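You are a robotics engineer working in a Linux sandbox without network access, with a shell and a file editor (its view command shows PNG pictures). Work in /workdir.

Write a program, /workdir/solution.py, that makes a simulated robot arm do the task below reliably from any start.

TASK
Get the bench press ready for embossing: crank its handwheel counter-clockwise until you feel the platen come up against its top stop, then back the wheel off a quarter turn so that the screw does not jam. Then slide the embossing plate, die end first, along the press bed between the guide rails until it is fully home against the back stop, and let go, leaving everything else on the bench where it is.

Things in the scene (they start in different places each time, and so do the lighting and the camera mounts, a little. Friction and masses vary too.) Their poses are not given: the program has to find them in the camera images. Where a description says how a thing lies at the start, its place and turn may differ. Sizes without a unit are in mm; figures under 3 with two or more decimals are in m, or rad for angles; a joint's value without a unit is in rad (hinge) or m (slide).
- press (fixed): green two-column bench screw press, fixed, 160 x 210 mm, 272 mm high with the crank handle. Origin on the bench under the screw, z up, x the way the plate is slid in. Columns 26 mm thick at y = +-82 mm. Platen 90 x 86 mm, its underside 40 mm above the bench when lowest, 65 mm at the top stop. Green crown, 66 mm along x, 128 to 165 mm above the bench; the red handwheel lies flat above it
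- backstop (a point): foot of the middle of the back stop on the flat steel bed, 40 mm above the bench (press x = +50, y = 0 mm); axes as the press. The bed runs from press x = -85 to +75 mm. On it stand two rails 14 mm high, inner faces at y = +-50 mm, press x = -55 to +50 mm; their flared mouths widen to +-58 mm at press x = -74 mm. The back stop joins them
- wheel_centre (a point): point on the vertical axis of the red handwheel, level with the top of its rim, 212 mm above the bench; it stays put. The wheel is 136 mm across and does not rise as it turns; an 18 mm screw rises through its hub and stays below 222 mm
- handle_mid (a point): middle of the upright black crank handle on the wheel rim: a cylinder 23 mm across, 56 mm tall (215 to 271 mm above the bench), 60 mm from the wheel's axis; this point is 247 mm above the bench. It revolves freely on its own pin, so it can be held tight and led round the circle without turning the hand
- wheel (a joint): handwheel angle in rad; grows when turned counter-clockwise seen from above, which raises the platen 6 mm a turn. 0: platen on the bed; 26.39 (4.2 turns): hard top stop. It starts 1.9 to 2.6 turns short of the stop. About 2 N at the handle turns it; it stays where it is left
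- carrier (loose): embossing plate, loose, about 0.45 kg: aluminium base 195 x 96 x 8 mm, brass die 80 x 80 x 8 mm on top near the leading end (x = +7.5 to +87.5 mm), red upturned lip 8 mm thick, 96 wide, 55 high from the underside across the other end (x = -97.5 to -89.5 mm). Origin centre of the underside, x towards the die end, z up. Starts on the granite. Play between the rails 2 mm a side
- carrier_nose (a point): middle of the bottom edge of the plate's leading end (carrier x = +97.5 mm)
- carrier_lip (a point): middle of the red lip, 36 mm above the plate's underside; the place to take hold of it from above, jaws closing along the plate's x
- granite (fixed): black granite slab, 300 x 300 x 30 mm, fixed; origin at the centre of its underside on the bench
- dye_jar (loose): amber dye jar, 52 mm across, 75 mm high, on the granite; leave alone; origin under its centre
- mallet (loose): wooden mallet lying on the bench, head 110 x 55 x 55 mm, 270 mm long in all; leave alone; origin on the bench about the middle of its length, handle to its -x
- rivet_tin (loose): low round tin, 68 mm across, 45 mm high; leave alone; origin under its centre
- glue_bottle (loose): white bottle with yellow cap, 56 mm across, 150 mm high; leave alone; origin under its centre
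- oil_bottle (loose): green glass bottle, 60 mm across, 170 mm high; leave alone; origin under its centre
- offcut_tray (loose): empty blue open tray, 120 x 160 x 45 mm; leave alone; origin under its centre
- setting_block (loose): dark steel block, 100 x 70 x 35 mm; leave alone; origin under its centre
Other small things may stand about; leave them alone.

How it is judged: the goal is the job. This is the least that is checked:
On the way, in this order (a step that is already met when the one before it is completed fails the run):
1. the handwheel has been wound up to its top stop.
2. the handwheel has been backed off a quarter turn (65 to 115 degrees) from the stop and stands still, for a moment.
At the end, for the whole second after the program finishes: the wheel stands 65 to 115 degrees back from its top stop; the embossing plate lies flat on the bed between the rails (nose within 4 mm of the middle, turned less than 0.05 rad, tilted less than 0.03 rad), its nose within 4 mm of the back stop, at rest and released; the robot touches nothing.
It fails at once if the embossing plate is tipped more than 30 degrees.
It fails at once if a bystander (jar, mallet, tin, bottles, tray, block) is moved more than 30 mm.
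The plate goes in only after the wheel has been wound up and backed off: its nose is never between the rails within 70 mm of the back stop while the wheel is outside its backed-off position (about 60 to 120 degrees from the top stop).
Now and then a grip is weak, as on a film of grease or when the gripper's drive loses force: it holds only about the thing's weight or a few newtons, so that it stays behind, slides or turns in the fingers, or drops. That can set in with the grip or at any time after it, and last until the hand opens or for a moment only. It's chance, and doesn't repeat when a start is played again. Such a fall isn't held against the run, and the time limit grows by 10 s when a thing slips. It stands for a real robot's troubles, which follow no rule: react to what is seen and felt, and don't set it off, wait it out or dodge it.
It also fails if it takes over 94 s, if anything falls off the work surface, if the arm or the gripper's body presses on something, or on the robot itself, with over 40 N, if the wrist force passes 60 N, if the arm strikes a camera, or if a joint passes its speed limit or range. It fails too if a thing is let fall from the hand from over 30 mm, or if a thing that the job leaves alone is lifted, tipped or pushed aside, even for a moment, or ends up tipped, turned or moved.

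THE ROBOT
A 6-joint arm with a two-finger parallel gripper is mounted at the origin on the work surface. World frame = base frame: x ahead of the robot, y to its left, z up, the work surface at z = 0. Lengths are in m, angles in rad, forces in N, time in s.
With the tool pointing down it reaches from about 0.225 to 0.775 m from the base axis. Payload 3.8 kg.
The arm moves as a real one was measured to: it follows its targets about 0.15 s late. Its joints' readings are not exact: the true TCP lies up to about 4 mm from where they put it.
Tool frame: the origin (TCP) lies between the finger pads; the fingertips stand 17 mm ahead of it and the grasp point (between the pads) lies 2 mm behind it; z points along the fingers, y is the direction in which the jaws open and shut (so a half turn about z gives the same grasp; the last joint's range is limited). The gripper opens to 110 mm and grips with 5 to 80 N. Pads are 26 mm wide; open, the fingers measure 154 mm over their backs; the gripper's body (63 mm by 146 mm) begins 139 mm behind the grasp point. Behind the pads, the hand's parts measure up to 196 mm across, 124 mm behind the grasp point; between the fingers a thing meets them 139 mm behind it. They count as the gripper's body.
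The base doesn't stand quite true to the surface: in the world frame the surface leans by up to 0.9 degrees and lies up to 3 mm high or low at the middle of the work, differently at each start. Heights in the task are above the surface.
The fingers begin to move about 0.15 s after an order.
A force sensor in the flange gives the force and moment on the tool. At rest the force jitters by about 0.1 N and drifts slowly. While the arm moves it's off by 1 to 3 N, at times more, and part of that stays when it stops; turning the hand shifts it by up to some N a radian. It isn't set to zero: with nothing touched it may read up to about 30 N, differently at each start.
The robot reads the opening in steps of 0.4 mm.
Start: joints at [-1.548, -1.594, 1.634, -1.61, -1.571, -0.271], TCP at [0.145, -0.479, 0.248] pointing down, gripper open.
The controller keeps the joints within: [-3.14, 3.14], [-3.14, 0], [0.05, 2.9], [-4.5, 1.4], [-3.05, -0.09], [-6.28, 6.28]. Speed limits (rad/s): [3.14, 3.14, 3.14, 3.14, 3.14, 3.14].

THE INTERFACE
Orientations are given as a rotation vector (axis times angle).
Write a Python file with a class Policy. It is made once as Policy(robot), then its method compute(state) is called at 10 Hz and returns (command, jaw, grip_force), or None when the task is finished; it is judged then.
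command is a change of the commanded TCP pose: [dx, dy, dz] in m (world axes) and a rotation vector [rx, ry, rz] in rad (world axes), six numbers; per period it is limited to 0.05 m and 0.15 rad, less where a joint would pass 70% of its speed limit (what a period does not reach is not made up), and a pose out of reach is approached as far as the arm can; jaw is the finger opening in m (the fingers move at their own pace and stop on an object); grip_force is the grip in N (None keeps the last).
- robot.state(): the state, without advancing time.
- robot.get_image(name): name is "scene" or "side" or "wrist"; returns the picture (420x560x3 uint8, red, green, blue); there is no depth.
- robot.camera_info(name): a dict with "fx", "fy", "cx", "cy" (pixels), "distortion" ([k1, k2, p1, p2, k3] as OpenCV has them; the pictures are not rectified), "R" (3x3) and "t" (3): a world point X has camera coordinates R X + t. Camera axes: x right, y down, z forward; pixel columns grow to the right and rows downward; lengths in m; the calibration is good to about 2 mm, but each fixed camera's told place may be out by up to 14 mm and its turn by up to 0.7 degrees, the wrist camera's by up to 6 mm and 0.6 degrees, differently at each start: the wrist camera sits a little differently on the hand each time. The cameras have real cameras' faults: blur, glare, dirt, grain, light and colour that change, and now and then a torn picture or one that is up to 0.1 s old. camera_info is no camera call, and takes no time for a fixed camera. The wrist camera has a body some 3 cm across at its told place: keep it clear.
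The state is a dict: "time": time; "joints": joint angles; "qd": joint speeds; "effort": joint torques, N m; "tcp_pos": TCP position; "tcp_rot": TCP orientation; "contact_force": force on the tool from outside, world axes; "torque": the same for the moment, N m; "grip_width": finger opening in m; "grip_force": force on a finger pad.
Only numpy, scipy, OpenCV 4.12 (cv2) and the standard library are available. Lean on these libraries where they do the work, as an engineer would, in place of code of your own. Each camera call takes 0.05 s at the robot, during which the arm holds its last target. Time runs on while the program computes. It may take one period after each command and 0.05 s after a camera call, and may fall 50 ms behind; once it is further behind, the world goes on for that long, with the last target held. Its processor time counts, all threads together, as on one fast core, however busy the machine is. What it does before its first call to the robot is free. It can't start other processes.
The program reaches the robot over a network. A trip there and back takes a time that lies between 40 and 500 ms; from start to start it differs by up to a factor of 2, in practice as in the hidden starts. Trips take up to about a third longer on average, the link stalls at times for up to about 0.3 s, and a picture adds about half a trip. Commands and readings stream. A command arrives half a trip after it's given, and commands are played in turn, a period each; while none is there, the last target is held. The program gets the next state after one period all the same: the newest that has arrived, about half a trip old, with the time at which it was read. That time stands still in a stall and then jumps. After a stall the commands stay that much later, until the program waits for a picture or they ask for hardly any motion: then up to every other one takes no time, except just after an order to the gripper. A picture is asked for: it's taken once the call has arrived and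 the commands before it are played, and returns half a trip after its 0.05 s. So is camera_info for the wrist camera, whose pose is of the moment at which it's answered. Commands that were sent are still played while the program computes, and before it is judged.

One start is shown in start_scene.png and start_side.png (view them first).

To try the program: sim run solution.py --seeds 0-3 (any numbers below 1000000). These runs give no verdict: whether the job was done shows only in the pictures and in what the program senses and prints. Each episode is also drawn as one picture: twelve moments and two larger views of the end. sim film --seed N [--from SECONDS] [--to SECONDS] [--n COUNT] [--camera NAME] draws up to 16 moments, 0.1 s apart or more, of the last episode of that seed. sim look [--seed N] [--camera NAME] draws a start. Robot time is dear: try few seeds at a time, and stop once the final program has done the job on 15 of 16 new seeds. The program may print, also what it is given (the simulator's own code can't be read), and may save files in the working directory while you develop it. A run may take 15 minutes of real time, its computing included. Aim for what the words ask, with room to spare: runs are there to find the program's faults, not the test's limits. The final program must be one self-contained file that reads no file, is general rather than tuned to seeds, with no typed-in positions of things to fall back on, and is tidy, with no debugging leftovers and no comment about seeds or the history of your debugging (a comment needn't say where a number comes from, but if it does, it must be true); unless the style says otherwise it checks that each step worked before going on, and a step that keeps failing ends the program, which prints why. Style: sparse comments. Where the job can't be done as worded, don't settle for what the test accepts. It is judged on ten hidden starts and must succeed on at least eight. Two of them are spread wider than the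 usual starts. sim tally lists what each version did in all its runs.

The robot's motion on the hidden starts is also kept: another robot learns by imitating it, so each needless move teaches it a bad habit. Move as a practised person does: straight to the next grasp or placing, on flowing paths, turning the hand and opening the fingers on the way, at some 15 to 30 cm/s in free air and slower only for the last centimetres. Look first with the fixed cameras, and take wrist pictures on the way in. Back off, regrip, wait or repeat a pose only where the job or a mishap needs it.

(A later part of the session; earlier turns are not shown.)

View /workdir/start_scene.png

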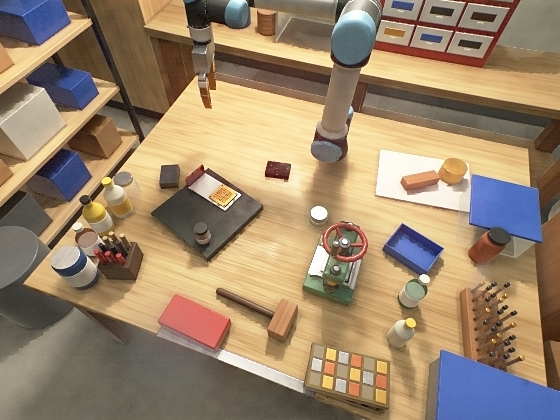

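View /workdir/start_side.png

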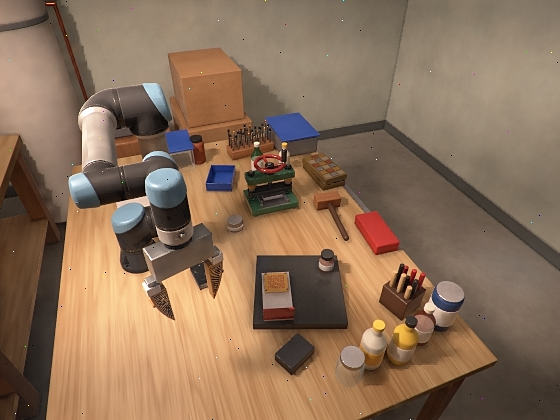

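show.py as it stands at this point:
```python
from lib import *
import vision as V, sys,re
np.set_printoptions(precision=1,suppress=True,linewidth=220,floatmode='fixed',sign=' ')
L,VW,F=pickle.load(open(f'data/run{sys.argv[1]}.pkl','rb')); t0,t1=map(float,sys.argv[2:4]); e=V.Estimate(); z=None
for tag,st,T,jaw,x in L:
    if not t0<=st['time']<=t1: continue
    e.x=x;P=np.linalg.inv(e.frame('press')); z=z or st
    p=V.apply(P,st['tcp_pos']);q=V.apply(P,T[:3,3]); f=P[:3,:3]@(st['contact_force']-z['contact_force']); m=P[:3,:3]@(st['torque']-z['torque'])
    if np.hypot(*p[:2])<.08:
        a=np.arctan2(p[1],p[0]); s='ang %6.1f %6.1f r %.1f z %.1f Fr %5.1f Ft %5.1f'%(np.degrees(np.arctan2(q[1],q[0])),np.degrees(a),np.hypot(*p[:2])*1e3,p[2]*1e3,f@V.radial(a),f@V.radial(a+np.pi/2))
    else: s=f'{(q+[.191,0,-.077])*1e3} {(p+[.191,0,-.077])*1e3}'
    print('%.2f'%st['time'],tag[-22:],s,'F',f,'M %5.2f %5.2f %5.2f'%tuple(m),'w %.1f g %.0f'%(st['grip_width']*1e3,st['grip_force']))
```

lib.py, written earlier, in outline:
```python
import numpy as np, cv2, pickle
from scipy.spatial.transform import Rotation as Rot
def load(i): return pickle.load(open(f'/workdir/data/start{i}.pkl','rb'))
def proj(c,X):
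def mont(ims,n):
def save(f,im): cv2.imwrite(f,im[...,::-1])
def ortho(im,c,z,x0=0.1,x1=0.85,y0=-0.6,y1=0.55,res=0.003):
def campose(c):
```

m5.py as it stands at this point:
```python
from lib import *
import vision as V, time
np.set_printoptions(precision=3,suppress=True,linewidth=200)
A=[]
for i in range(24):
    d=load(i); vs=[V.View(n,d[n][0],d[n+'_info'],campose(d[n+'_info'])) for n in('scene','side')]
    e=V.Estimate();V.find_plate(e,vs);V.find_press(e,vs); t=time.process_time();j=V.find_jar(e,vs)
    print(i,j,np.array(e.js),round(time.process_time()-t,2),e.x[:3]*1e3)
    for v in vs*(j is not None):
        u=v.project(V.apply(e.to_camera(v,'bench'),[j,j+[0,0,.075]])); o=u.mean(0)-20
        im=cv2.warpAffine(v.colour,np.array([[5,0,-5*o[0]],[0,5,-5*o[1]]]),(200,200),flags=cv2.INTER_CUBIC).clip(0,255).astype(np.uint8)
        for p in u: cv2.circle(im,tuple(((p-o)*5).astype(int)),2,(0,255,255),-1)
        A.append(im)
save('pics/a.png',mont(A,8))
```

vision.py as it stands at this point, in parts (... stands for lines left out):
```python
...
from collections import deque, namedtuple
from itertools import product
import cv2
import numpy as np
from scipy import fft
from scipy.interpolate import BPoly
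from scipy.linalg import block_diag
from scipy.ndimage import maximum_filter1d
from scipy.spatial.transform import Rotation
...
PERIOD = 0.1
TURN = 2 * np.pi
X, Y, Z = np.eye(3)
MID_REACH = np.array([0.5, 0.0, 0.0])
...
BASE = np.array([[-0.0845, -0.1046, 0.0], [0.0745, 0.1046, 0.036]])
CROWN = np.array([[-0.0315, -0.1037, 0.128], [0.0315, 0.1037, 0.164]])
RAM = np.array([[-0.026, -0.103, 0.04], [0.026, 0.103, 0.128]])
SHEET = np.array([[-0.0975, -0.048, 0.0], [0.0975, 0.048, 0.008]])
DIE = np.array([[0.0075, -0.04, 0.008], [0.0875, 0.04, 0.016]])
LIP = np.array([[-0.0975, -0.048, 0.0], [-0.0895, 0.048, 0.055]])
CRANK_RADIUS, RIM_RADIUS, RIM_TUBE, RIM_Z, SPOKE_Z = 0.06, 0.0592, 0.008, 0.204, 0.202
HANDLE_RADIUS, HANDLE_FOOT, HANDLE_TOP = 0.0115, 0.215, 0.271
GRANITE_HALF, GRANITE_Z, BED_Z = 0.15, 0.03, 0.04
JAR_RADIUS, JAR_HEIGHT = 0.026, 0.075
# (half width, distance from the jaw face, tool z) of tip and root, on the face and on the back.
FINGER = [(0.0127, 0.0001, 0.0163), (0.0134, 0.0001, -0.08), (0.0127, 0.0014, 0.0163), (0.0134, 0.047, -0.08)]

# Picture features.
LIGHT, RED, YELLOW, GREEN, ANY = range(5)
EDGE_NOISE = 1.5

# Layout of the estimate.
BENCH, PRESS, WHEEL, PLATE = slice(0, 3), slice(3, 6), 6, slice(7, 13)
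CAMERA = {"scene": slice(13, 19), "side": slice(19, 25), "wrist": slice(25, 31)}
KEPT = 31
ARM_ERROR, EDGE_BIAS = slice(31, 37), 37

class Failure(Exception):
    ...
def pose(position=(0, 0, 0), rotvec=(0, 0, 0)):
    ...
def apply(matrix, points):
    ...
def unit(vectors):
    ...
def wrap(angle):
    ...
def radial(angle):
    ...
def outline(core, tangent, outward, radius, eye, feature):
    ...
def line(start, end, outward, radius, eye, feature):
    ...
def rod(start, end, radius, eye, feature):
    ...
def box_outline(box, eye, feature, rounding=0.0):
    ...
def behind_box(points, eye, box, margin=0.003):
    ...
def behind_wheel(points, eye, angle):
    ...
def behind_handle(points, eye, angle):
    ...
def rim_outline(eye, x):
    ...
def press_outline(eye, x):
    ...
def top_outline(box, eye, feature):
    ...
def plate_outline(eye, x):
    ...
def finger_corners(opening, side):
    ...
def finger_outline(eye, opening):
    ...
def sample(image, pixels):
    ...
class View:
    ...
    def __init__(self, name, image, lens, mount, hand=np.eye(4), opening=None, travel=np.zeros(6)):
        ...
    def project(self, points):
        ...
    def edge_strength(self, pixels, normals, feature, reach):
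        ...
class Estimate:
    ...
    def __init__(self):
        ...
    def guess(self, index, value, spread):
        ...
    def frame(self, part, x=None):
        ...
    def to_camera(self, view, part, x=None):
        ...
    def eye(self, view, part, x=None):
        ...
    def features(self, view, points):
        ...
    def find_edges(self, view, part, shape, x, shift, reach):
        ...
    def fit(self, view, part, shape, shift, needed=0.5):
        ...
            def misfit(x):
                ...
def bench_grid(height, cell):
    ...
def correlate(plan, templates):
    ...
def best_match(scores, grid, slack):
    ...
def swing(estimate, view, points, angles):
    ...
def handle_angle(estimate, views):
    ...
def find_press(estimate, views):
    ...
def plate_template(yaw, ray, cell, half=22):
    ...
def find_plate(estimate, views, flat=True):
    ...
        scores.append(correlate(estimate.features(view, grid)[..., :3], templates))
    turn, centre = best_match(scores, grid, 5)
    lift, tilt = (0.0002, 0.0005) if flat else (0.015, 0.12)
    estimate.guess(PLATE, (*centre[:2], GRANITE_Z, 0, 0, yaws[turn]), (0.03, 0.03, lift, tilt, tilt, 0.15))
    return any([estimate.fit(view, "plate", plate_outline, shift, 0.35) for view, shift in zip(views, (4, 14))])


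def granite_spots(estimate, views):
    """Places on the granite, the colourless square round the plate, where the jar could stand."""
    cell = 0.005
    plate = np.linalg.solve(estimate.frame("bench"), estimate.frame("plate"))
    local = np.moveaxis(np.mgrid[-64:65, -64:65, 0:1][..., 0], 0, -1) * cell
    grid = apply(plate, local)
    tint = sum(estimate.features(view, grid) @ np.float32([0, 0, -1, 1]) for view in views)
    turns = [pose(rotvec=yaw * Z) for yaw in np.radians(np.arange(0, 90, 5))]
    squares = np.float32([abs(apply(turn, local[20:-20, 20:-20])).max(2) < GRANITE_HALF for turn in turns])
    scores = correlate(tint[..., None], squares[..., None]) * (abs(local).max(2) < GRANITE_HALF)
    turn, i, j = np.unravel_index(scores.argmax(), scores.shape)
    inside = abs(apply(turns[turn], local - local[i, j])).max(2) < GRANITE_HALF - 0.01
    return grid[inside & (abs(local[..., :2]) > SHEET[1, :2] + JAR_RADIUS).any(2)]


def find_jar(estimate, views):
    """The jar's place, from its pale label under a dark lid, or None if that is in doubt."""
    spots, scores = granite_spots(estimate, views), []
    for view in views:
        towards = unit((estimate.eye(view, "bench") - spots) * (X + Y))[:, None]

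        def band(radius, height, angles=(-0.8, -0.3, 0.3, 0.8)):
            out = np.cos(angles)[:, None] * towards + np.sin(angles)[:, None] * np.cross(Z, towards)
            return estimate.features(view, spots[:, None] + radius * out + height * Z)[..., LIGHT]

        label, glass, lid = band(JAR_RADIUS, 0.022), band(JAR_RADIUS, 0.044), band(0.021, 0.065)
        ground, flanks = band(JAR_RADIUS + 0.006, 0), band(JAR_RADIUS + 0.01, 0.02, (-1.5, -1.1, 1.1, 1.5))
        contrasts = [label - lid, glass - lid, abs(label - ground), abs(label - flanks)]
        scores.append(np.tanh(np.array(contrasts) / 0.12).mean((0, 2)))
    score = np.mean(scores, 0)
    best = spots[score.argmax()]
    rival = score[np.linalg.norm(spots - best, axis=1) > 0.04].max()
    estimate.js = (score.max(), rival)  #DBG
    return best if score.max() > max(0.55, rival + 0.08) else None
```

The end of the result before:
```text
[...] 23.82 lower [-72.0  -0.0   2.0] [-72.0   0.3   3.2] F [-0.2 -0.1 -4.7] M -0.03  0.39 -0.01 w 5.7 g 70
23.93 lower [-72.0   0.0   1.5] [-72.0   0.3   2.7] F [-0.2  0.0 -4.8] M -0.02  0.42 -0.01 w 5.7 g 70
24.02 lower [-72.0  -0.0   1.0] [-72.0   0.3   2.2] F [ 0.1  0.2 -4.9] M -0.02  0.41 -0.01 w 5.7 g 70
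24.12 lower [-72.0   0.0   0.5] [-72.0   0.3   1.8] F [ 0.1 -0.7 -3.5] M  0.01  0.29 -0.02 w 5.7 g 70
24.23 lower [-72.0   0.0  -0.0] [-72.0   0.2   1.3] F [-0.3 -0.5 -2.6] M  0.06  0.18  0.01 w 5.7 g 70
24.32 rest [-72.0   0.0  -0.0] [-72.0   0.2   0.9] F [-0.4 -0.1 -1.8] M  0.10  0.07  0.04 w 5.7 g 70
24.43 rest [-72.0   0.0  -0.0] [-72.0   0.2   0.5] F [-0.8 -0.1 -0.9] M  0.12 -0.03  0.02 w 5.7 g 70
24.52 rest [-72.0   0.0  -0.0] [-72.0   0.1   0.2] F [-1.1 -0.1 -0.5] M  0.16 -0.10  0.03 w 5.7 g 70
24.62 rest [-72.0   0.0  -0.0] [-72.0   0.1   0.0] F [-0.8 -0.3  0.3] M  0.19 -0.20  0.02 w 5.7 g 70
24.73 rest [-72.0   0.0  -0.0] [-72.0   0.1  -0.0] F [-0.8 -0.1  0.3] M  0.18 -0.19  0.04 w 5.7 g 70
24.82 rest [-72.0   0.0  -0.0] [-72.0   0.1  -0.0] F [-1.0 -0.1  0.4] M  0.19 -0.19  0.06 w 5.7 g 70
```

```bash
cd /workdir; python3 show.py 3 5.2 18.5 | cut -c1-130 | awk 'NR<14||NR>62||NR%3==0'; python3 show.py 3 23.6 40 | awk 'NR%4==1' | tail -28; cat > vw.py <<'E'
from lib import *
import sys
ims=[]
for s in sys.argv[1:]:
    L,VW,F=pickle.load(open(f'data/run{s}.pkl','rb')); ims+=[cv2.putText(v[1].copy(),'%s %.1f'%(s,v[-1]),(5,20),0,.7,(0,255,255),2) for v in VW[3:]]
save('pics/a.png',cv2.resize(mont(ims,4),None,fx=.8,fy=.8,interpolation=cv2.INTER_AREA))
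E
python3 vw.py 2 3
```

View /workdir/pics/a.png

```text
5.22 down ang  -70.3  -70.1 r 60.1 z 268.5 Fr   0.0 Ft   0.0 F [ 0.0  0.0  0.0] M  0.00  0.00  0.00 w 49.9 g 0
5.33 down ang  -70.3  -70.2 r 60.0 z 259.4 Fr   0.7 Ft   0.4 F [ 0.7 -0.5  0.0] M  0.01  0.01  0.00 w 49.9 g 0
5.42 close ang  -70.3  -70.3 r 60.0 z 252.9 Fr   0.4 Ft   1.3 F [ 1.4  0.0  0.2] M -0.01  0.00 -0.00 w 49.9 g 0
5.53 close ang  -70.3  -70.3 r 59.9 z 249.2 Fr   0.8 Ft   0.9 F [ 1.1 -0.4 -0.2] M -0.00  0.01  0.00 w 49.9 g 0
5.62 close ang  -70.3  -70.3 r 59.9 z 247.6 Fr   0.7 Ft   0.8 F [ 1.0 -0.4  0.0] M  0.01 -0.00 -0.01 w 49.5 g 0
5.72 close ang  -70.3  -70.3 r 60.0 z 247.2 Fr  -3.1 Ft  -8.5 F [-9.0  0.0  2.1] M  0.08  3.52 -0.00 w 20.8 g 13
5.83 close ang  -70.3  -70.4 r 59.8 z 247.1 Fr  -1.6 Ft  -0.1 F [-0.6  1.5  2.4] M  0.61  0.55 -0.01 w 20.4 g 40
5.92 close ang  -70.3  -70.5 r 59.8 z 247.1 Fr  -2.0 Ft  -0.3 F [-1.0  1.8  2.5] M  0.64  0.55 -0.01 w 20.4 g 40
6.03 close ang  -70.3  -70.4 r 59.8 z 247.1 Fr  -1.9 Ft  -0.4 F [-1.0  1.6  2.8] M  0.64  0.56 -0.01 w 20.4 g 40
6.12 close ang  -70.3  -70.5 r 59.8 z 247.1 Fr  -1.8 Ft  -0.3 F [-0.9  1.6  2.5] M  0.64  0.56  0.02 w 20.4 g 40
6.22 close ang  -70.3  -70.4 r 59.8 z 247.1 Fr  -1.9 Ft  -0.2 F [-0.9  1.7  2.6] M  0.64  0.55  0.00 w 20.4 g 40
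6.33 close ang  -70.3  -70.5 r 59.8 z 247.1 Fr  -1.8 Ft  -0.2 F [-0.8  1.7  2.6] M  0.66  0.56 -0.01 w 20.4 g 40
6.42 close ang  -70.3  -70.5 r 59.8 z 247.1 Fr  -1.9 Ft  -0.3 F [-0.9  1.7  2.6] M  0.65  0.54 -0.01 w 20.4 g 40
6.62 crank ang  -67.4  -70.5 r 59.8 z 247.1 Fr  -2.0 Ft  -0.2 F [-0.9  1.9  2.4] M  0.65  0.56  0.00 w 20.4 g 40
6.92 crank ang  -41.6  -66.3 r 59.7 z 247.1 Fr  -2.1 Ft  -3.1 F [-3.7  0.7  2.1] M  0.37  1.39  0.01 w 20.4 g 40
7.22 crank ang   -3.8  -40.1 r 59.2 z 246.9 Fr  -3.0 Ft  -3.5 F [-4.5 -0.8 -0.5] M  0.14  1.83 -0.01 w 20.4 g 40
7.52 crank ang   34.0   -3.6 r 58.8 z 246.7 Fr  -4.0 Ft  -4.1 F [-4.3 -3.8 -6.7] M -0.89  1.80  0.01 w 20.4 g 40
7.83 crank ang   71.8   35.6 r 59.0 z 246.5 Fr  -5.1 Ft  -3.2 F [ -2.3  -5.6 -10.3] M -1.92  0.84  0.01 w 20.4 g 40
8.12 crank ang  109.6   73.2 r 59.5 z 246.5 Fr  -3.4 Ft  -3.8 F [ 2.7 -4.3 -9.8] M -1.38 -0.69  0.01 w 20.4 g 40
8.43 crank ang  147.4  110.5 r 59.9 z 246.6 Fr   4.5 Ft  -3.6 F [ 1.8  5.5 -2.4] M  1.70 -0.56  0.01 w 20.4 g 40
8.72 crank ang -174.7  148.5 r 60.4 z 246.7 Fr   8.8 Ft  -3.5 F [-5.6  7.6 -1.1] M  2.56  2.07 -0.01 w 20.4 g 40
9.03 crank ang -136.9 -173.7 r 60.8 z 247.0 Fr   8.4 Ft  -2.3 F [-8.6  1.3 -1.3] M  0.66  3.00  0.02 w 20.4 g 40
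9.32 crank ang  -99.1 -136.1 r 60.8 z 247.2 Fr   7.2 Ft  -3.5 F [-7.6 -2.5 -0.3] M -0.98  2.33  0.00 w 20.4 g 40
9.62 crank ang  -61.3  -99.4 r 60.3 z 247.2 Fr   3.9 Ft  -2.4 F [-3.0 -3.4  1.4] M -1.10  1.08 -0.00 w 20.4 g 40
9.93 crank ang  -23.5  -60.3 r 59.5 z 247.0 Fr  -0.8 Ft  -2.9 F [-2.9 -0.7  1.8] M  0.15  1.14  0.00 w 20.4 g 40
10.22 crank ang   14.3  -22.3 r 59.0 z 246.8 Fr  -4.0 Ft  -3.4 F [-5.0 -1.6 -2.5] M -0.28  1.90  0.01 w 20.4 g 40
10.53 crank ang   52.1   15.8 r 58.8 z 246.6 Fr  -4.4 Ft  -3.3 F [-3.3 -4.4 -8.7] M -1.49  1.50  0.01 w 20.4 g 40
10.82 crank ang   90.0   53.8 r 59.2 z 246.5 Fr  -3.4 Ft  -4.4 F [  1.6  -5.3 -11.2] M -1.94  0.09  0.00 w 20.4 g 40
11.12 crank ang  127.8   91.1 r 59.7 z 246.5 Fr  -0.4 Ft  -5.1 F [ 5.2 -0.3 -8.1] M -0.08 -1.08  0.01 w 20.4 g 40
11.43 crank ang  165.6  128.7 r 60.2 z 246.6 Fr   7.2 Ft  -4.3 F [-1.2  8.3 -1.3] M  2.63  0.64 -0.01 w 20.4 g 40
11.53 crank ang  178.2  141.4 r 60.3 z 246.7 Fr   8.7 Ft  -4.5 F [-4.0  8.9 -0.5] M  2.72  1.59 -0.01 w 20.4 g 40
11.62 crank ang -169.2  154.0 r 60.5 z 246.8 Fr   8.9 Ft  -3.8 F [-6.4  7.4 -1.1] M  2.36  2.37 -0.01 w 20.4 g 40
11.72 crank ang -156.6  166.7 r 60.7 z 246.9 Fr   9.0 Ft  -3.5 F [-8.0  5.5 -1.1] M  1.74  2.87 -0.01 w 20.4 g 40
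11.82 crank ang -144.0  179.3 r 60.8 z 247.0 Fr   8.8 Ft  -3.2 F [-8.8  3.3 -1.8] M  1.04  3.00 -0.00 w 20.4 g 40
11.93 crank ang -131.4 -168.2 r 60.9 z 247.0 Fr   8.2 Ft  -2.5 F [-8.5  0.7 -0.7] M  0.38  2.97 -0.01 w 20.4 g 40
12.03 crank ang -118.8 -155.6 r 60.9 z 247.1 Fr   8.3 Ft  -2.8 F [-8.7 -0.9 -1.2] M -0.27  2.82 -0.00 w 20.4 g 40
12.12 crank ang -106.2 -143.1 r 60.9 z 247.2 Fr   7.3 Ft  -2.3 F [-7.2 -2.5 -0.2] M -0.77  2.53  0.02 w 20.4 g 40
12.22 crank ang  -93.6 -130.6 r 60.8 z 247.2 Fr   6.4 Ft  -2.8 F [-6.3 -3.0  0.5] M -1.10  2.13  0.01 w 20.4 g 40
12.32 crank ang  -81.0 -118.0 r 60.6 z 247.2 Fr   6.2 Ft  -1.9 F [-4.6 -4.6  0.7] M -1.28  1.68  0.01 w 20.4 g 40
12.43 crank ang  -68.4 -105.4 r 60.4 z 247.2 Fr   4.9 Ft  -2.2 F [-3.4 -4.2  0.4] M -1.19  1.26  0.00 w 20.4 g 40
12.53 crank ang  -55.8  -92.7 r 60.1 z 247.2 Fr   2.9 Ft  -2.4 F [-2.6 -2.8  2.5] M -0.80  0.93  0.01 w 20.4 g 40
12.62 crank ang  -43.2  -80.0 r 59.9 z 247.2 Fr   0.9 Ft  -2.7 F [-2.5 -1.4  2.2] M -0.36  0.86  0.01 w 20.4 g 40
12.72 crank ang  -30.5  -67.4 r 59.7 z 247.1 Fr   0.5 Ft  -1.5 F [-1.2 -1.1  2.3] M -0.03  0.98 -0.00 w 20.4 g 40
12.82 crank ang  -17.9  -54.7 r 59.4 z 247.0 Fr  -2.1 Ft  -2.5 F [-3.3  0.2  0.5] M  0.23  1.29  0.00 w 20.4 g 40
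12.93 crank ang   -5.3  -42.1 r 59.2 z 246.9 Fr  -2.4 Ft  -3.0 F [-3.8 -0.6 -1.0] M  0.18  1.62 -0.00 w 20.4 g 40
13.03 crank ang    7.3  -29.4 r 59.0 z 246.8 Fr  -3.3 Ft  -3.3 F [-4.5 -1.3 -1.3] M -0.07  1.82 -0.01 w 20.4 g 40
13.12 crank ang   19.9  -16.7 r 58.9 z 246.8 Fr  -4.8 Ft  -2.7 F [-5.4 -1.2 -3.2] M -0.46  1.90  0.02 w 20.4 g 40
13.22 crank ang   32.0   -4.0 r 58.8 z 246.7 Fr  -4.4 Ft  -2.6 F [-4.6 -2.3 -5.5] M -0.86  1.79  0.01 w 20.4 g 40
13.32 crank ang   41.6    8.7 r 58.8 z 246.6 Fr  -4.4 Ft  -3.2 F [-3.9 -3.8 -6.8] M -1.26  1.59  0.01 w 20.4 g 40
13.43 crank ang   48.5   21.2 r 58.8 z 246.6 Fr  -5.2 Ft  -2.5 F [-3.9 -4.2 -8.4] M -1.54  1.48  0.03 w 20.4 g 40
13.53 crank ang   52.5   32.6 r 59.0 z 246.5 Fr  -6.2 Ft  -2.7 F [ -3.8  -5.6 -11.3] M -1.75  1.36 -0.01 w 20.4 g 40
13.62 crank ang   53.3   41.6 r 59.1 z 246.5 Fr  -6.9 Ft  -2.2 F [ -3.7  -6.2 -11.0] M -1.98  1.23  0.04 w 20.4 g 40
13.72 crank ang   54.2   48.1 r 59.2 z 246.5 Fr  -6.7 Ft  -2.0 F [ -3.0  -6.3 -11.3] M -2.17  1.18  0.02 w 20.4 g 40
13.82 crank ang   55.0   51.6 r 59.3 z 246.5 Fr  -8.1 Ft  -2.4 F [ -3.2  -7.8 -10.1] M -2.45  1.09  0.02 w 20.4 g 40
13.93 crank ang   55.9   53.2 r 59.3 z 246.5 Fr  -7.7 Ft  -3.6 F [ -1.7  -8.4 -10.3] M -2.59  0.91  0.03 w 20.4 g 40
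14.03 crank ang   56.8   54.3 r 59.3 z 246.5 Fr  -7.5 Ft  -3.3 F [-1.7 -8.0 -9.8] M -2.67  0.86  0.02 w 20.4 g 40
14.12 crank ang   57.6   55.2 r 59.4 z 246.5 Fr  -7.5 Ft  -3.8 F [ -1.2  -8.3 -10.0] M -2.70  0.80  0.01 w 20.4 g 40
14.22 crank ang   58.5   56.1 r 59.4 z 246.5 Fr  -8.2 Ft  -3.6 F [-1.6 -8.8 -9.8] M -2.73  0.77  0.01 w 20.4 g 40
14.32 crank ang   59.3   56.9 r 59.4 z 246.5 Fr  -7.8 Ft  -3.6 F [ -1.2  -8.5 -10.2] M -2.72  0.71  0.01 w 20.4 g 40
14.43 crank ang   60.2   57.8 r 59.4 z 246.5 Fr  -8.2 Ft  -3.8 F [ -1.2  -9.0 -10.0] M -2.74  0.68  0.02 w 20.4 g 40
14.53 crank ang   61.1   58.7 r 59.4 z 246.5 Fr  -7.8 Ft  -4.0 F [ -0.6  -8.8 -10.4] M -2.72  0.66  0.02 w 20.4 g 40
14.62 crank ang   61.9   59.5 r 59.4 z 246.5 Fr  -7.8 Ft  -3.5 F [ -0.9  -8.5 -10.2] M -2.75  0.60  0.02 w 20.4 g 40
14.72 crank ang   62.8   60.4 r 59.4 z 246.5 Fr  -7.4 Ft  -3.5 F [ -0.6  -8.2 -10.1] M -2.75  0.55  0.01 w 20.4 g 40
14.82 crank ang   63.6   61.2 r 59.4 z 246.5 Fr  -7.7 Ft  -3.7 F [ -0.5  -8.5 -10.1] M -2.75  0.50  0.02 w 20.4 g 40
14.93 crank ang   64.5   62.1 r 59.4 z 246.5 Fr  -7.7 Ft  -3.4 F [ -0.6  -8.3 -10.2] M -2.75  0.48  0.02 w 20.4 g 40
15.03 crank ang   65.3   62.9 r 59.5 z 246.5 Fr  -7.5 Ft  -3.3 F [ -0.5  -8.2 -10.5] M -2.73  0.43  0.01 w 20.4 g 40
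15.12 crank ang   66.2   63.8 r 59.5 z 246.5 Fr  -8.0 Ft  -3.2 F [ -0.6  -8.6 -10.2] M -2.75  0.39  0.01 w 20.4 g 40
15.22 crank ang   67.1   64.6 r 59.5 z 246.5 Fr  -7.7 Ft  -3.5 F [-0.1 -8.4 -9.9] M -2.74  0.33  0.01 w 20.4 g 40
15.32 crank ang   67.9   65.5 r 59.5 z 246.5 Fr  -7.6 Ft  -3.7 F [ 0.2 -8.4 -9.9] M -2.71  0.28  0.02 w 20.4 g 40
15.43 crank ang   68.8   66.3 r 59.5 z 246.5 Fr  -7.9 Ft  -3.8 F [  0.3  -8.8 -10.2] M -2.72  0.24  0.04 w 20.4 g 40
15.53 crank ang   69.6   67.2 r 59.5 z 246.5 Fr  -8.0 Ft  -3.7 F [  0.3  -8.8 -10.4] M -2.73  0.19  0.02 w 20.4 g 40
15.62 crank ang   70.5   68.0 r 59.5 z 246.5 Fr  -8.1 Ft  -3.9 F [ 0.6 -8.9 -9.9] M -2.69  0.14  0.03 w 20.4 g 40
15.72 crank ang   71.4   68.9 r 59.5 z 246.5 Fr  -8.1 Ft  -3.6 F [  0.5  -8.9 -10.3] M -2.69  0.12  0.01 w 20.4 g 40
15.82 crank ang   72.2   69.7 r 59.6 z 246.5 Fr  -8.2 Ft  -3.4 F [  0.3  -8.8 -10.0] M -2.67  0.07  0.02 w 20.4 g 40
15.93 crank ang   73.1   70.6 r 59.6 z 246.5 Fr  -7.9 Ft  -3.5 F [  0.7  -8.6 -10.1] M -2.66  0.04  0.02 w 20.4 g 40
16.02 crank ang   73.9   71.4 r 59.6 z 246.5 Fr  -7.4 Ft  -3.2 F [  0.6  -8.0 -10.4] M -2.65 -0.02  0.02 w 20.4 g 40
16.12 crank ang   74.8   72.3 r 59.6 z 246.5 Fr  -7.7 Ft  -3.4 F [  0.9  -8.3 -10.2] M -2.63 -0.07  0.02 w 20.4 g 40
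16.23 crank ang   75.7   72.9 r 59.6 z 246.5 Fr  -8.0 Ft  -7.6 F [  4.9  -9.9 -11.1] M -3.19 -1.30  0.03 w 20.4 g 40
16.32 back ang   71.6   73.2 r 59.6 z 246.5 Fr  -8.8 Ft -13.0 F [  9.9 -12.2 -12.1] M -3.94 -2.85  0.02 w 20.4 g 40
16.43 back ang   66.7   73.4 r 59.6 z 246.5 Fr  -9.5 Ft -17.8 F [ 14.4 -14.2 -13.7] M -4.68 -4.40  0.01 w 20.4 g 40
16.52 back ang   59.3   72.8 r 59.7 z 246.5 Fr  -7.8 Ft  -7.0 F [  4.4  -9.5 -10.9] M -3.08 -1.10  0.02 w 20.4 g 40
16.62 back ang   50.0   71.0 r 59.6 z 246.5 Fr  -4.8 Ft   3.5 F [-4.9 -3.4 -7.7] M -1.22  1.76  0.01 w 20.4 g 40
16.73 back ang   39.5   65.6 r 59.4 z 246.4 Fr  -4.8 Ft   3.1 F [-4.8 -3.1 -8.5] M -1.03  1.59 -0.01 w 20.4 g 40
16.82 back ang   28.4   58.2 r 59.2 z 246.4 Fr  -3.6 Ft   2.5 F [-4.0 -1.7 -9.0] M -0.52  1.50  0.01 w 20.4 g 40
16.93 back ang   17.2   49.0 r 59.0 z 246.4 Fr  -1.3 Ft   1.8 F [-2.2  0.2 -7.4] M -0.05  1.33 -0.01 w 20.4 g 40
17.02 back ang    6.7   38.6 r 58.9 z 246.5 Fr  -1.7 Ft   2.4 F [-2.8  0.8 -6.7] M  0.28  1.10 -0.01 w 20.4 g 40
17.12 back ang   -2.6   27.6 r 58.8 z 246.5 Fr  -1.4 Ft   2.2 F [-2.3  1.3 -6.3] M  0.43  1.03 -0.01 w 20.4 g 40
17.23 back ang  -10.0   16.7 r 58.7 z 246.5 Fr  -2.0 Ft   1.9 F [-2.4  1.2 -5.1] M  0.52  1.06 -0.02 w 20.4 g 40
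17.32 back ang  -14.9    6.5 r 58.7 z 246.6 Fr  -3.2 Ft   1.8 F [-3.4  1.5 -3.8] M  0.57  1.21 -0.01 w 20.4 g 40
17.43 back ang  -16.6   -2.5 r 58.7 z 246.6 Fr  -4.3 Ft   2.4 F [-4.2  2.6 -2.4] M  0.68  1.59 -0.00 w 20.4 g 40
17.52 back ang  -16.6   -9.4 r 58.8 z 246.6 Fr  -5.2 Ft   1.8 F [-4.8  2.6 -1.6] M  0.82  1.91 -0.03 w 20.4 g 40
17.62 back ang  -16.6  -13.9 r 58.9 z 246.8 Fr  -6.6 Ft   1.8 F [-6.0  3.3  0.2] M  1.00  2.16 -0.01 w 20.4 g 40
17.73 back ang  -16.6  -15.8 r 58.9 z 246.8 Fr  -6.7 Ft   1.3 F [-6.1  3.1  0.7] M  1.15  2.28 -0.02 w 20.4 g 40
17.82 back ang  -16.6  -16.3 r 59.0 z 246.8 Fr  -6.7 Ft   2.3 F [-5.8  4.1 -0.0] M  1.32  2.32 -0.05 w 20.4 g 40
17.93 back ang  -16.6  -16.5 r 59.0 z 246.8 Fr  -6.7 Ft   2.1 F [-5.8  3.9  0.4] M  1.39  2.35 -0.03 w 20.4 g 40
18.02 back ang  -16.6  -16.5 r 59.0 z 246.8 Fr  -7.1 Ft   2.0 F [-6.2  3.9  0.1] M  1.32  2.33 -0.01 w 20.8 g 16
18.12 back ang  -16.6  -16.7 r 59.9 z 247.0 Fr   1.1 Ft   0.4 F [ 1.2  0.1  0.2] M -0.00 -0.01  0.00 w 49.5 g 0
18.23 leave ang  -16.6  -16.6 r 60.0 z 247.0 Fr   1.2 Ft  -0.1 F [ 1.1 -0.5  0.5] M -0.00 -0.01 -0.01 w 89.6 g 0
18.32 leave ang  -16.7  -16.6 r 60.0 z 247.0 Fr   1.2 Ft   0.0 F [ 1.1 -0.3  0.3] M  0.02  0.02  0.00 w 107.4 g 0
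18.43 leave ang  -16.7  -16.6 r 60.0 z 247.9 Fr   0.9 Ft   0.3 F [ 0.9  0.1 -0.3] M  0.00  0.00  0.01 w 109.6 g 0
23.68 down [-364.0  -13.8   -8.6] [-363.2  -13.9   12.4] F [ 0.0  0.0  0.0] M  0.00  0.00  0.00 w 35.2 g 0
24.07 down [-364.0  -13.8  -10.0] [-363.9  -13.7   -9.4] F [ 0.1 -0.9 -0.1] M -0.00 -0.00  0.01 w 35.2 g 0
24.48 close [-364.0  -13.8  -10.0] [-364.0  -13.8  -10.0] F [ 0.1 -0.6  0.1] M -0.01 -0.01 -0.01 w 34.4 g 0
24.88 close [-364.0  -13.8  -10.0] [-364.0  -13.8  -10.0] F [-0.0 -0.4  0.6] M  0.04 -0.14  0.06 w 5.7 g 70
25.27 lift [-364.0  -13.8   -7.8] [-364.0  -13.8  -10.0] F [-0.2 -0.4  0.7] M  0.04 -0.14  0.06 w 5.7 g 70
25.80 lift [-364.0  -13.8   24.8] [-363.8  -13.5    0.5] F [ 0.2 -1.0 -4.8] M -0.01  0.42 -0.03 w 5.7 g 70
26.20 lift [-364.0  -13.8   30.0] [-364.0  -13.7   27.4] F [ 0.1 -0.6 -4.6] M -0.01  0.40 -0.02 w 5.7 g 70
26.60 lift [-364.0  -13.8   30.0] [-363.9  -13.6   29.5] F [ 0.1 -0.6 -4.9] M -0.01  0.42 -0.01 w 5.7 g 70
27.24 carry [-326.5  -11.9   30.0] [-359.3  -13.3   29.4] F [-0.7 -0.5 -5.3] M -0.02  0.62 -0.01 w 5.7 g 70
27.64 carry [-225.5   -7.0   30.0] [-300.8  -10.8   29.6] F [-1.2 -0.6 -5.0] M -0.02  0.57 -0.02 w 5.7 g 70
28.04 carry [-135.7   -2.5   30.0] [-197.0   -5.8   29.7] F [ 0.4 -0.4 -4.9] M  0.01  0.32 -0.02 w 5.7 g 70
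28.44 carry [-90.6  -0.3  30.0] [-119.8   -1.7   29.7] F [ 0.4 -1.4 -5.0] M -0.01  0.29 -0.01 w 5.7 g 70
28.84 carry [-85.0   0.0  30.0] [-87.3   0.2  29.6] F [ 0.2 -0.6 -5.2] M  0.00  0.31 -0.02 w 5.7 g 70
29.24 lower [-83.6   0.0  28.4] [-85.0   0.3  29.6] F [-0.3 -0.6 -5.0] M -0.01  0.41 -0.02 w 5.7 g 70
29.77 lower [-72.0  -0.0  15.0] [-78.8   0.3  22.5] F [-0.0 -0.9 -5.4] M -0.01  0.41 -0.02 w 5.7 g 70
30.17 lower [-72.0  -0.0  15.0] [-72.0   0.3  14.7] F [-0.2 -0.7 -4.4] M  0.00  0.42 -0.01 w 5.7 g 70
30.57 lower [-72.0  -0.0  13.5] [-72.0   0.3  14.4] F [-0.3 -0.6 -4.6] M  0.01  0.43 -0.02 w 5.7 g 70
30.97 lower [-72.0   0.0  11.5] [-71.9   0.3  12.5] F [ 0.0 -0.7 -4.3] M -0.00  0.42 -0.03 w 5.7 g 70
31.37 lower [-72.0  -0.0   9.5] [-72.0   0.3  10.5] F [-0.0 -0.4 -4.9] M -0.00  0.40 -0.02 w 5.7 g 70
31.77 lower [-72.0  -0.0   7.5] [-72.0   0.3   8.6] F [-0.5 -0.8 -4.4] M  0.01  0.43 -0.02 w 5.7 g 70
32.17 lower [-72.0   0.0   5.5] [-72.0   0.3   6.6] F [-0.2 -0.6 -4.7] M  0.00  0.40 -0.02 w 5.7 g 70
32.57 lower [-72.0  -0.0   3.5] [-72.0   0.3   4.5] F [-0.3 -0.3 -4.6] M -0.00  0.42 -0.02 w 5.7 g 70
32.97 lower [-72.0   0.0   1.5] [-72.0   0.3   2.5] F [-0.3 -0.8 -4.7] M  0.01  0.43 -0.01 w 5.7 g 70
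33.37 lower [-72.0  -0.0  -0.5] [-72.0   0.3   0.5] F [-0.2 -0.8 -4.3] M  0.02  0.41 -0.02 w 5.7 g 70
33.77 rest [-72.0  -0.0  -1.5] [-72.0   0.1  -1.2] F [-1.0 -0.4 -0.1] M  0.22 -0.08  0.04 w 5.7 g 70
34.17 rest [-72.0  -0.0  -1.5] [-72.0   0.1  -1.5] F [-1.1 -0.0  0.9] M  0.25 -0.18  0.06 w 5.7 g 70
```

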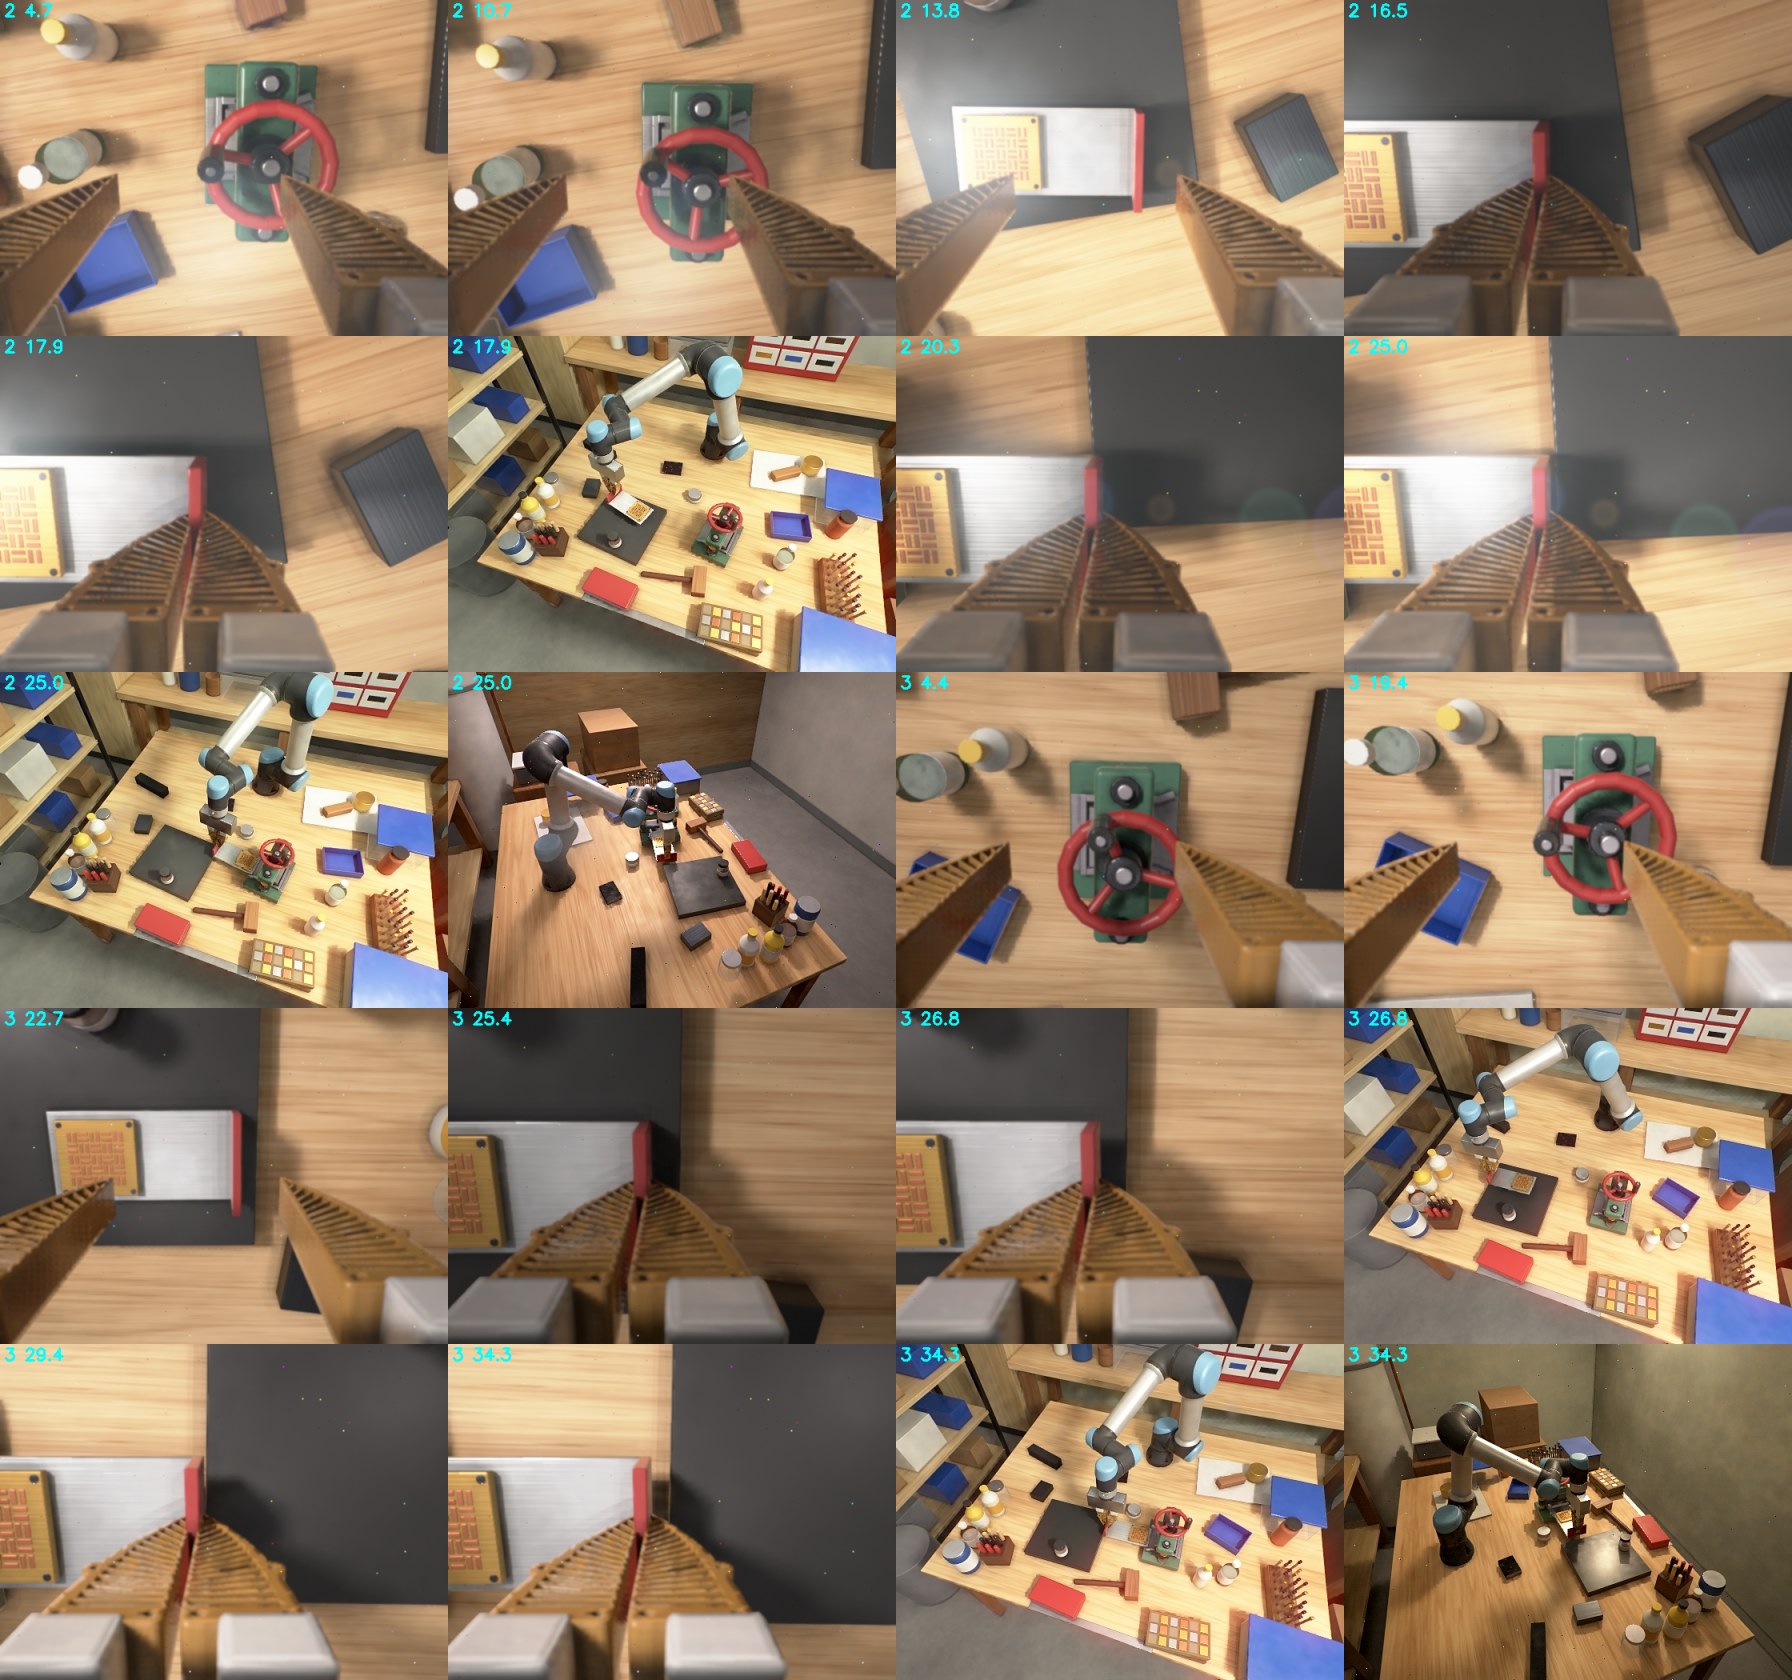

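```bash
cd /workdir; python3 - <<'E'
s=open('vision.py').read()
a=s.index("def granite_spots"); b=s.index("def find_jar")
s=s[:a]+'''def find_granite(estimate, views):
    """Frame of the top of the granite, the colourless square under the plate, on the bench."""
    plate = pose((*estimate.x[PLATE][:2], GRANITE_Z))
    local = np.moveaxis(np.mgrid[-64:65, -64:65, 0:1][..., 0], 0, -1) * 0.005
    grey = sum(estimate.features(view, apply(plate, local)) @ GREYNESS for view in views)
    turns = [pose(rotvec=yaw * Z) for yaw in np.radians(np.arange(0, 90, 5))]
    squares = np.float32([abs(apply(turn.T, local[20:-20, 20:-20])).max(2) < GRANITE_HALF for turn in turns])
    scores = correlate(grey[..., None], squares[..., None]) * (abs(local).max(2) < GRANITE_HALF)
    turn, i, j = np.unravel_index(scores.argmax(), scores.shape)
    return plate @ pose(local[i, j]) @ turns[turn]


def find_tin(estimate, views, granite):
    """The tin's place if it stands before the press, from its grey round lid, or None."""
    press = pose((*estimate.x[PRESS][:2], 0), estimate.x[PRESS][2] * Z)
    spots = apply(press, np.mgrid[-0.36:-0.11:0.004, -0.22:0.22:0.004, 0:1].reshape(3, -1).T)
    spots = spots[abs(apply(np.linalg.inv(granite), spots)).max(1) > GRANITE_HALF + TIN_RADIUS / 2]
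    out, contrasts = radial(np.linspace(0, TURN, 16, endpoint=False)), []
    for view in views:
        lid, wood = (estimate.features(view, spots[:, None] + (TIN_RADIUS + step) * out + TIN_HEIGHT * Z)
                     for step in (-0.006, 0.006))
        contrasts.append(np.tanh((lid - wood) @ GREYNESS / 0.15))
    score = np.mean(contrasts, (0, 2))
    estimate.ts = (score.max(), score[np.linalg.norm(spots - spots[score.argmax()], axis=1) > .04].max())  #DBG
    return spots[score.argmax()] if score.max() > 0.55 else None


'''+s[b:]
s=s.replace('''def find_jar(estimate, views):''','def find_jar(estimate, views, granite):').replace('''    spots, scores = granite_spots(estimate, views), []
''','''    spots = apply(granite, np.mgrid[-35:36, -35:36, 0:1].reshape(3, -1).T * 0.004)
    on_plate = apply(np.linalg.solve(estimate.frame("plate"), estimate.frame("bench")), spots)
    spots, scores = spots[(abs(on_plate[:, :2]) > SHEET[1, :2] + JAR_RADIUS).any(1)], []
''').replace("EDGE_NOISE = 1.5\n","GREYNESS = np.float32([0, 0, -1, 1])\nEDGE_NOISE = 1.5\n").replace("0.026, 0.075\n","0.026, 0.075\nTIN_RADIUS, TIN_HEIGHT = 0.034, 0.045\n")
open('vision.py','w').write(s)
E
cat > m5.py <<'E'
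from lib import *
import vision as V, time
np.set_printoptions(precision=3,suppress=True,linewidth=200)
A=[]
for i in range(24):
    d=load(i); vs=[V.View(n,d[n][0],d[n+'_info'],campose(d[n+'_info'])) for n in('scene','side')]
    e=V.Estimate();V.find_plate(e,vs);V.find_press(e,vs); t=time.process_time();g=V.find_granite(e,vs);j=V.find_jar(e,vs,g);tin=V.find_tin(e,vs,g)
    P=np.linalg.solve(e.frame('press'),e.frame('bench'))
    print(i,V.apply(P,j)[:2],np.array(e.js),tin is not None and V.apply(P,tin)[:2],np.array(e.ts),round(time.process_time()-t,2))
    G=np.moveaxis(np.mgrid[-.45:.1:.002,-.26:.26:.002,.04:1][...,0],0,-1)
    im=V.sample(vs[0].colour,vs[0].project(V.apply(e.to_camera(vs[0],'press'),G))).astype(np.uint8).copy()
    f=lambda p:(int((p[1]+.26)/.002),int((p[0]+.45)/.002))
    cv2.rectangle(im,f((-.29,-.048)),f((.05,.048)),(0,0,255))
    for p,r in((j,13),(tin,17)):
        if p is not None: cv2.circle(im,f(V.apply(P,p)),r,(0,255,255))
    A.append(im)
save('pics/a.png',mont(A,6))
E
OPENBLAS_NUM_THREADS=1 python3 m5.py
```

View /workdir/pics/a.png

```text
0 [-0.471 -0.238] [0.993 0.689] [-0.2   0.12] [0.925 0.283] 0.03
1 [-0.421 -0.002] [0.95 0.56] False [0.484 0.282] 0.04
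2 [-0.38  -0.237] [0.901 0.63 ] [-0.196  0.16 ] [0.906 0.251] 0.03
3 [-0.422 -0.163] [0.895 0.663] [-0.172  0.132] [0.934 0.328] 0.04
4 [-0.527 -0.241] [0.944 0.466] [-0.224  0.092] [0.87  0.339] 0.04
5 [-0.43  -0.039] [0.98  0.747] [-0.204  0.172] [0.853 0.256] 0.04
6 [-0.283 -0.052] [0.906 0.454] [-0.136  0.208] [0.851 0.3  ] 0.03
7 [-0.365 -0.149] [0.955 0.608] [-0.176  0.172] [0.934 0.348] 0.03
8 [-0.491 -0.067] [0.929 0.473] [-0.124  0.2  ] [0.902 0.306] 0.03
9 [-0.472 -0.117] [0.994 0.451] [-0.192  0.204] [0.786 0.34 ] 0.04
10 [-0.393 -0.051] [0.954 0.546] [-0.192  0.204] [0.887 0.317] 0.04
11 [-0.426 -0.264] [0.905 0.553] [-0.16   0.148] [0.945 0.312] 0.04
12 [-0.49  -0.103] [0.962 0.528] [-0.208  0.144] [0.775 0.37 ] 0.03
13 [-0.451 -0.161] [0.971 0.61 ] [-0.212  0.188] [0.889 0.263] 0.04
14 [-0.269  0.049] [0.992 0.599] False [0.322 0.305] 0.03
15 [-0.271 -0.105] [0.959 0.448] [-0.208  0.096] [0.8  0.25] 0.03
16 [-0.361 -0.15 ] [0.832 0.546] [-0.128  0.208] [0.769 0.266] 0.03
17 [-0.421 -0.024] [0.975 0.528] [-0.16   0.172] [0.82 0.29] 0.04
18 [-0.284 -0.152] [0.944 0.477] [-0.188  0.132] [0.788 0.291] 0.03
19 [-0.387 -0.169] [0.966 0.615] [-0.228  0.156] [0.938 0.336] 0.03
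20 [-0.55  -0.018] [0.911 0.557] [-0.16   0.212] [0.915 0.308] 0.04
21 [-0.371 -0.138] [0.913 0.522] [-0.164  0.216] [0.649 0.213] 0.03
22 [-0.342 -0.009] [0.931 0.645] False [0.363 0.256] 0.03
23 [-0.394 -0.129] [0.995 0.587] [-0.188  0.132] [0.915 0.307] 0.03
```

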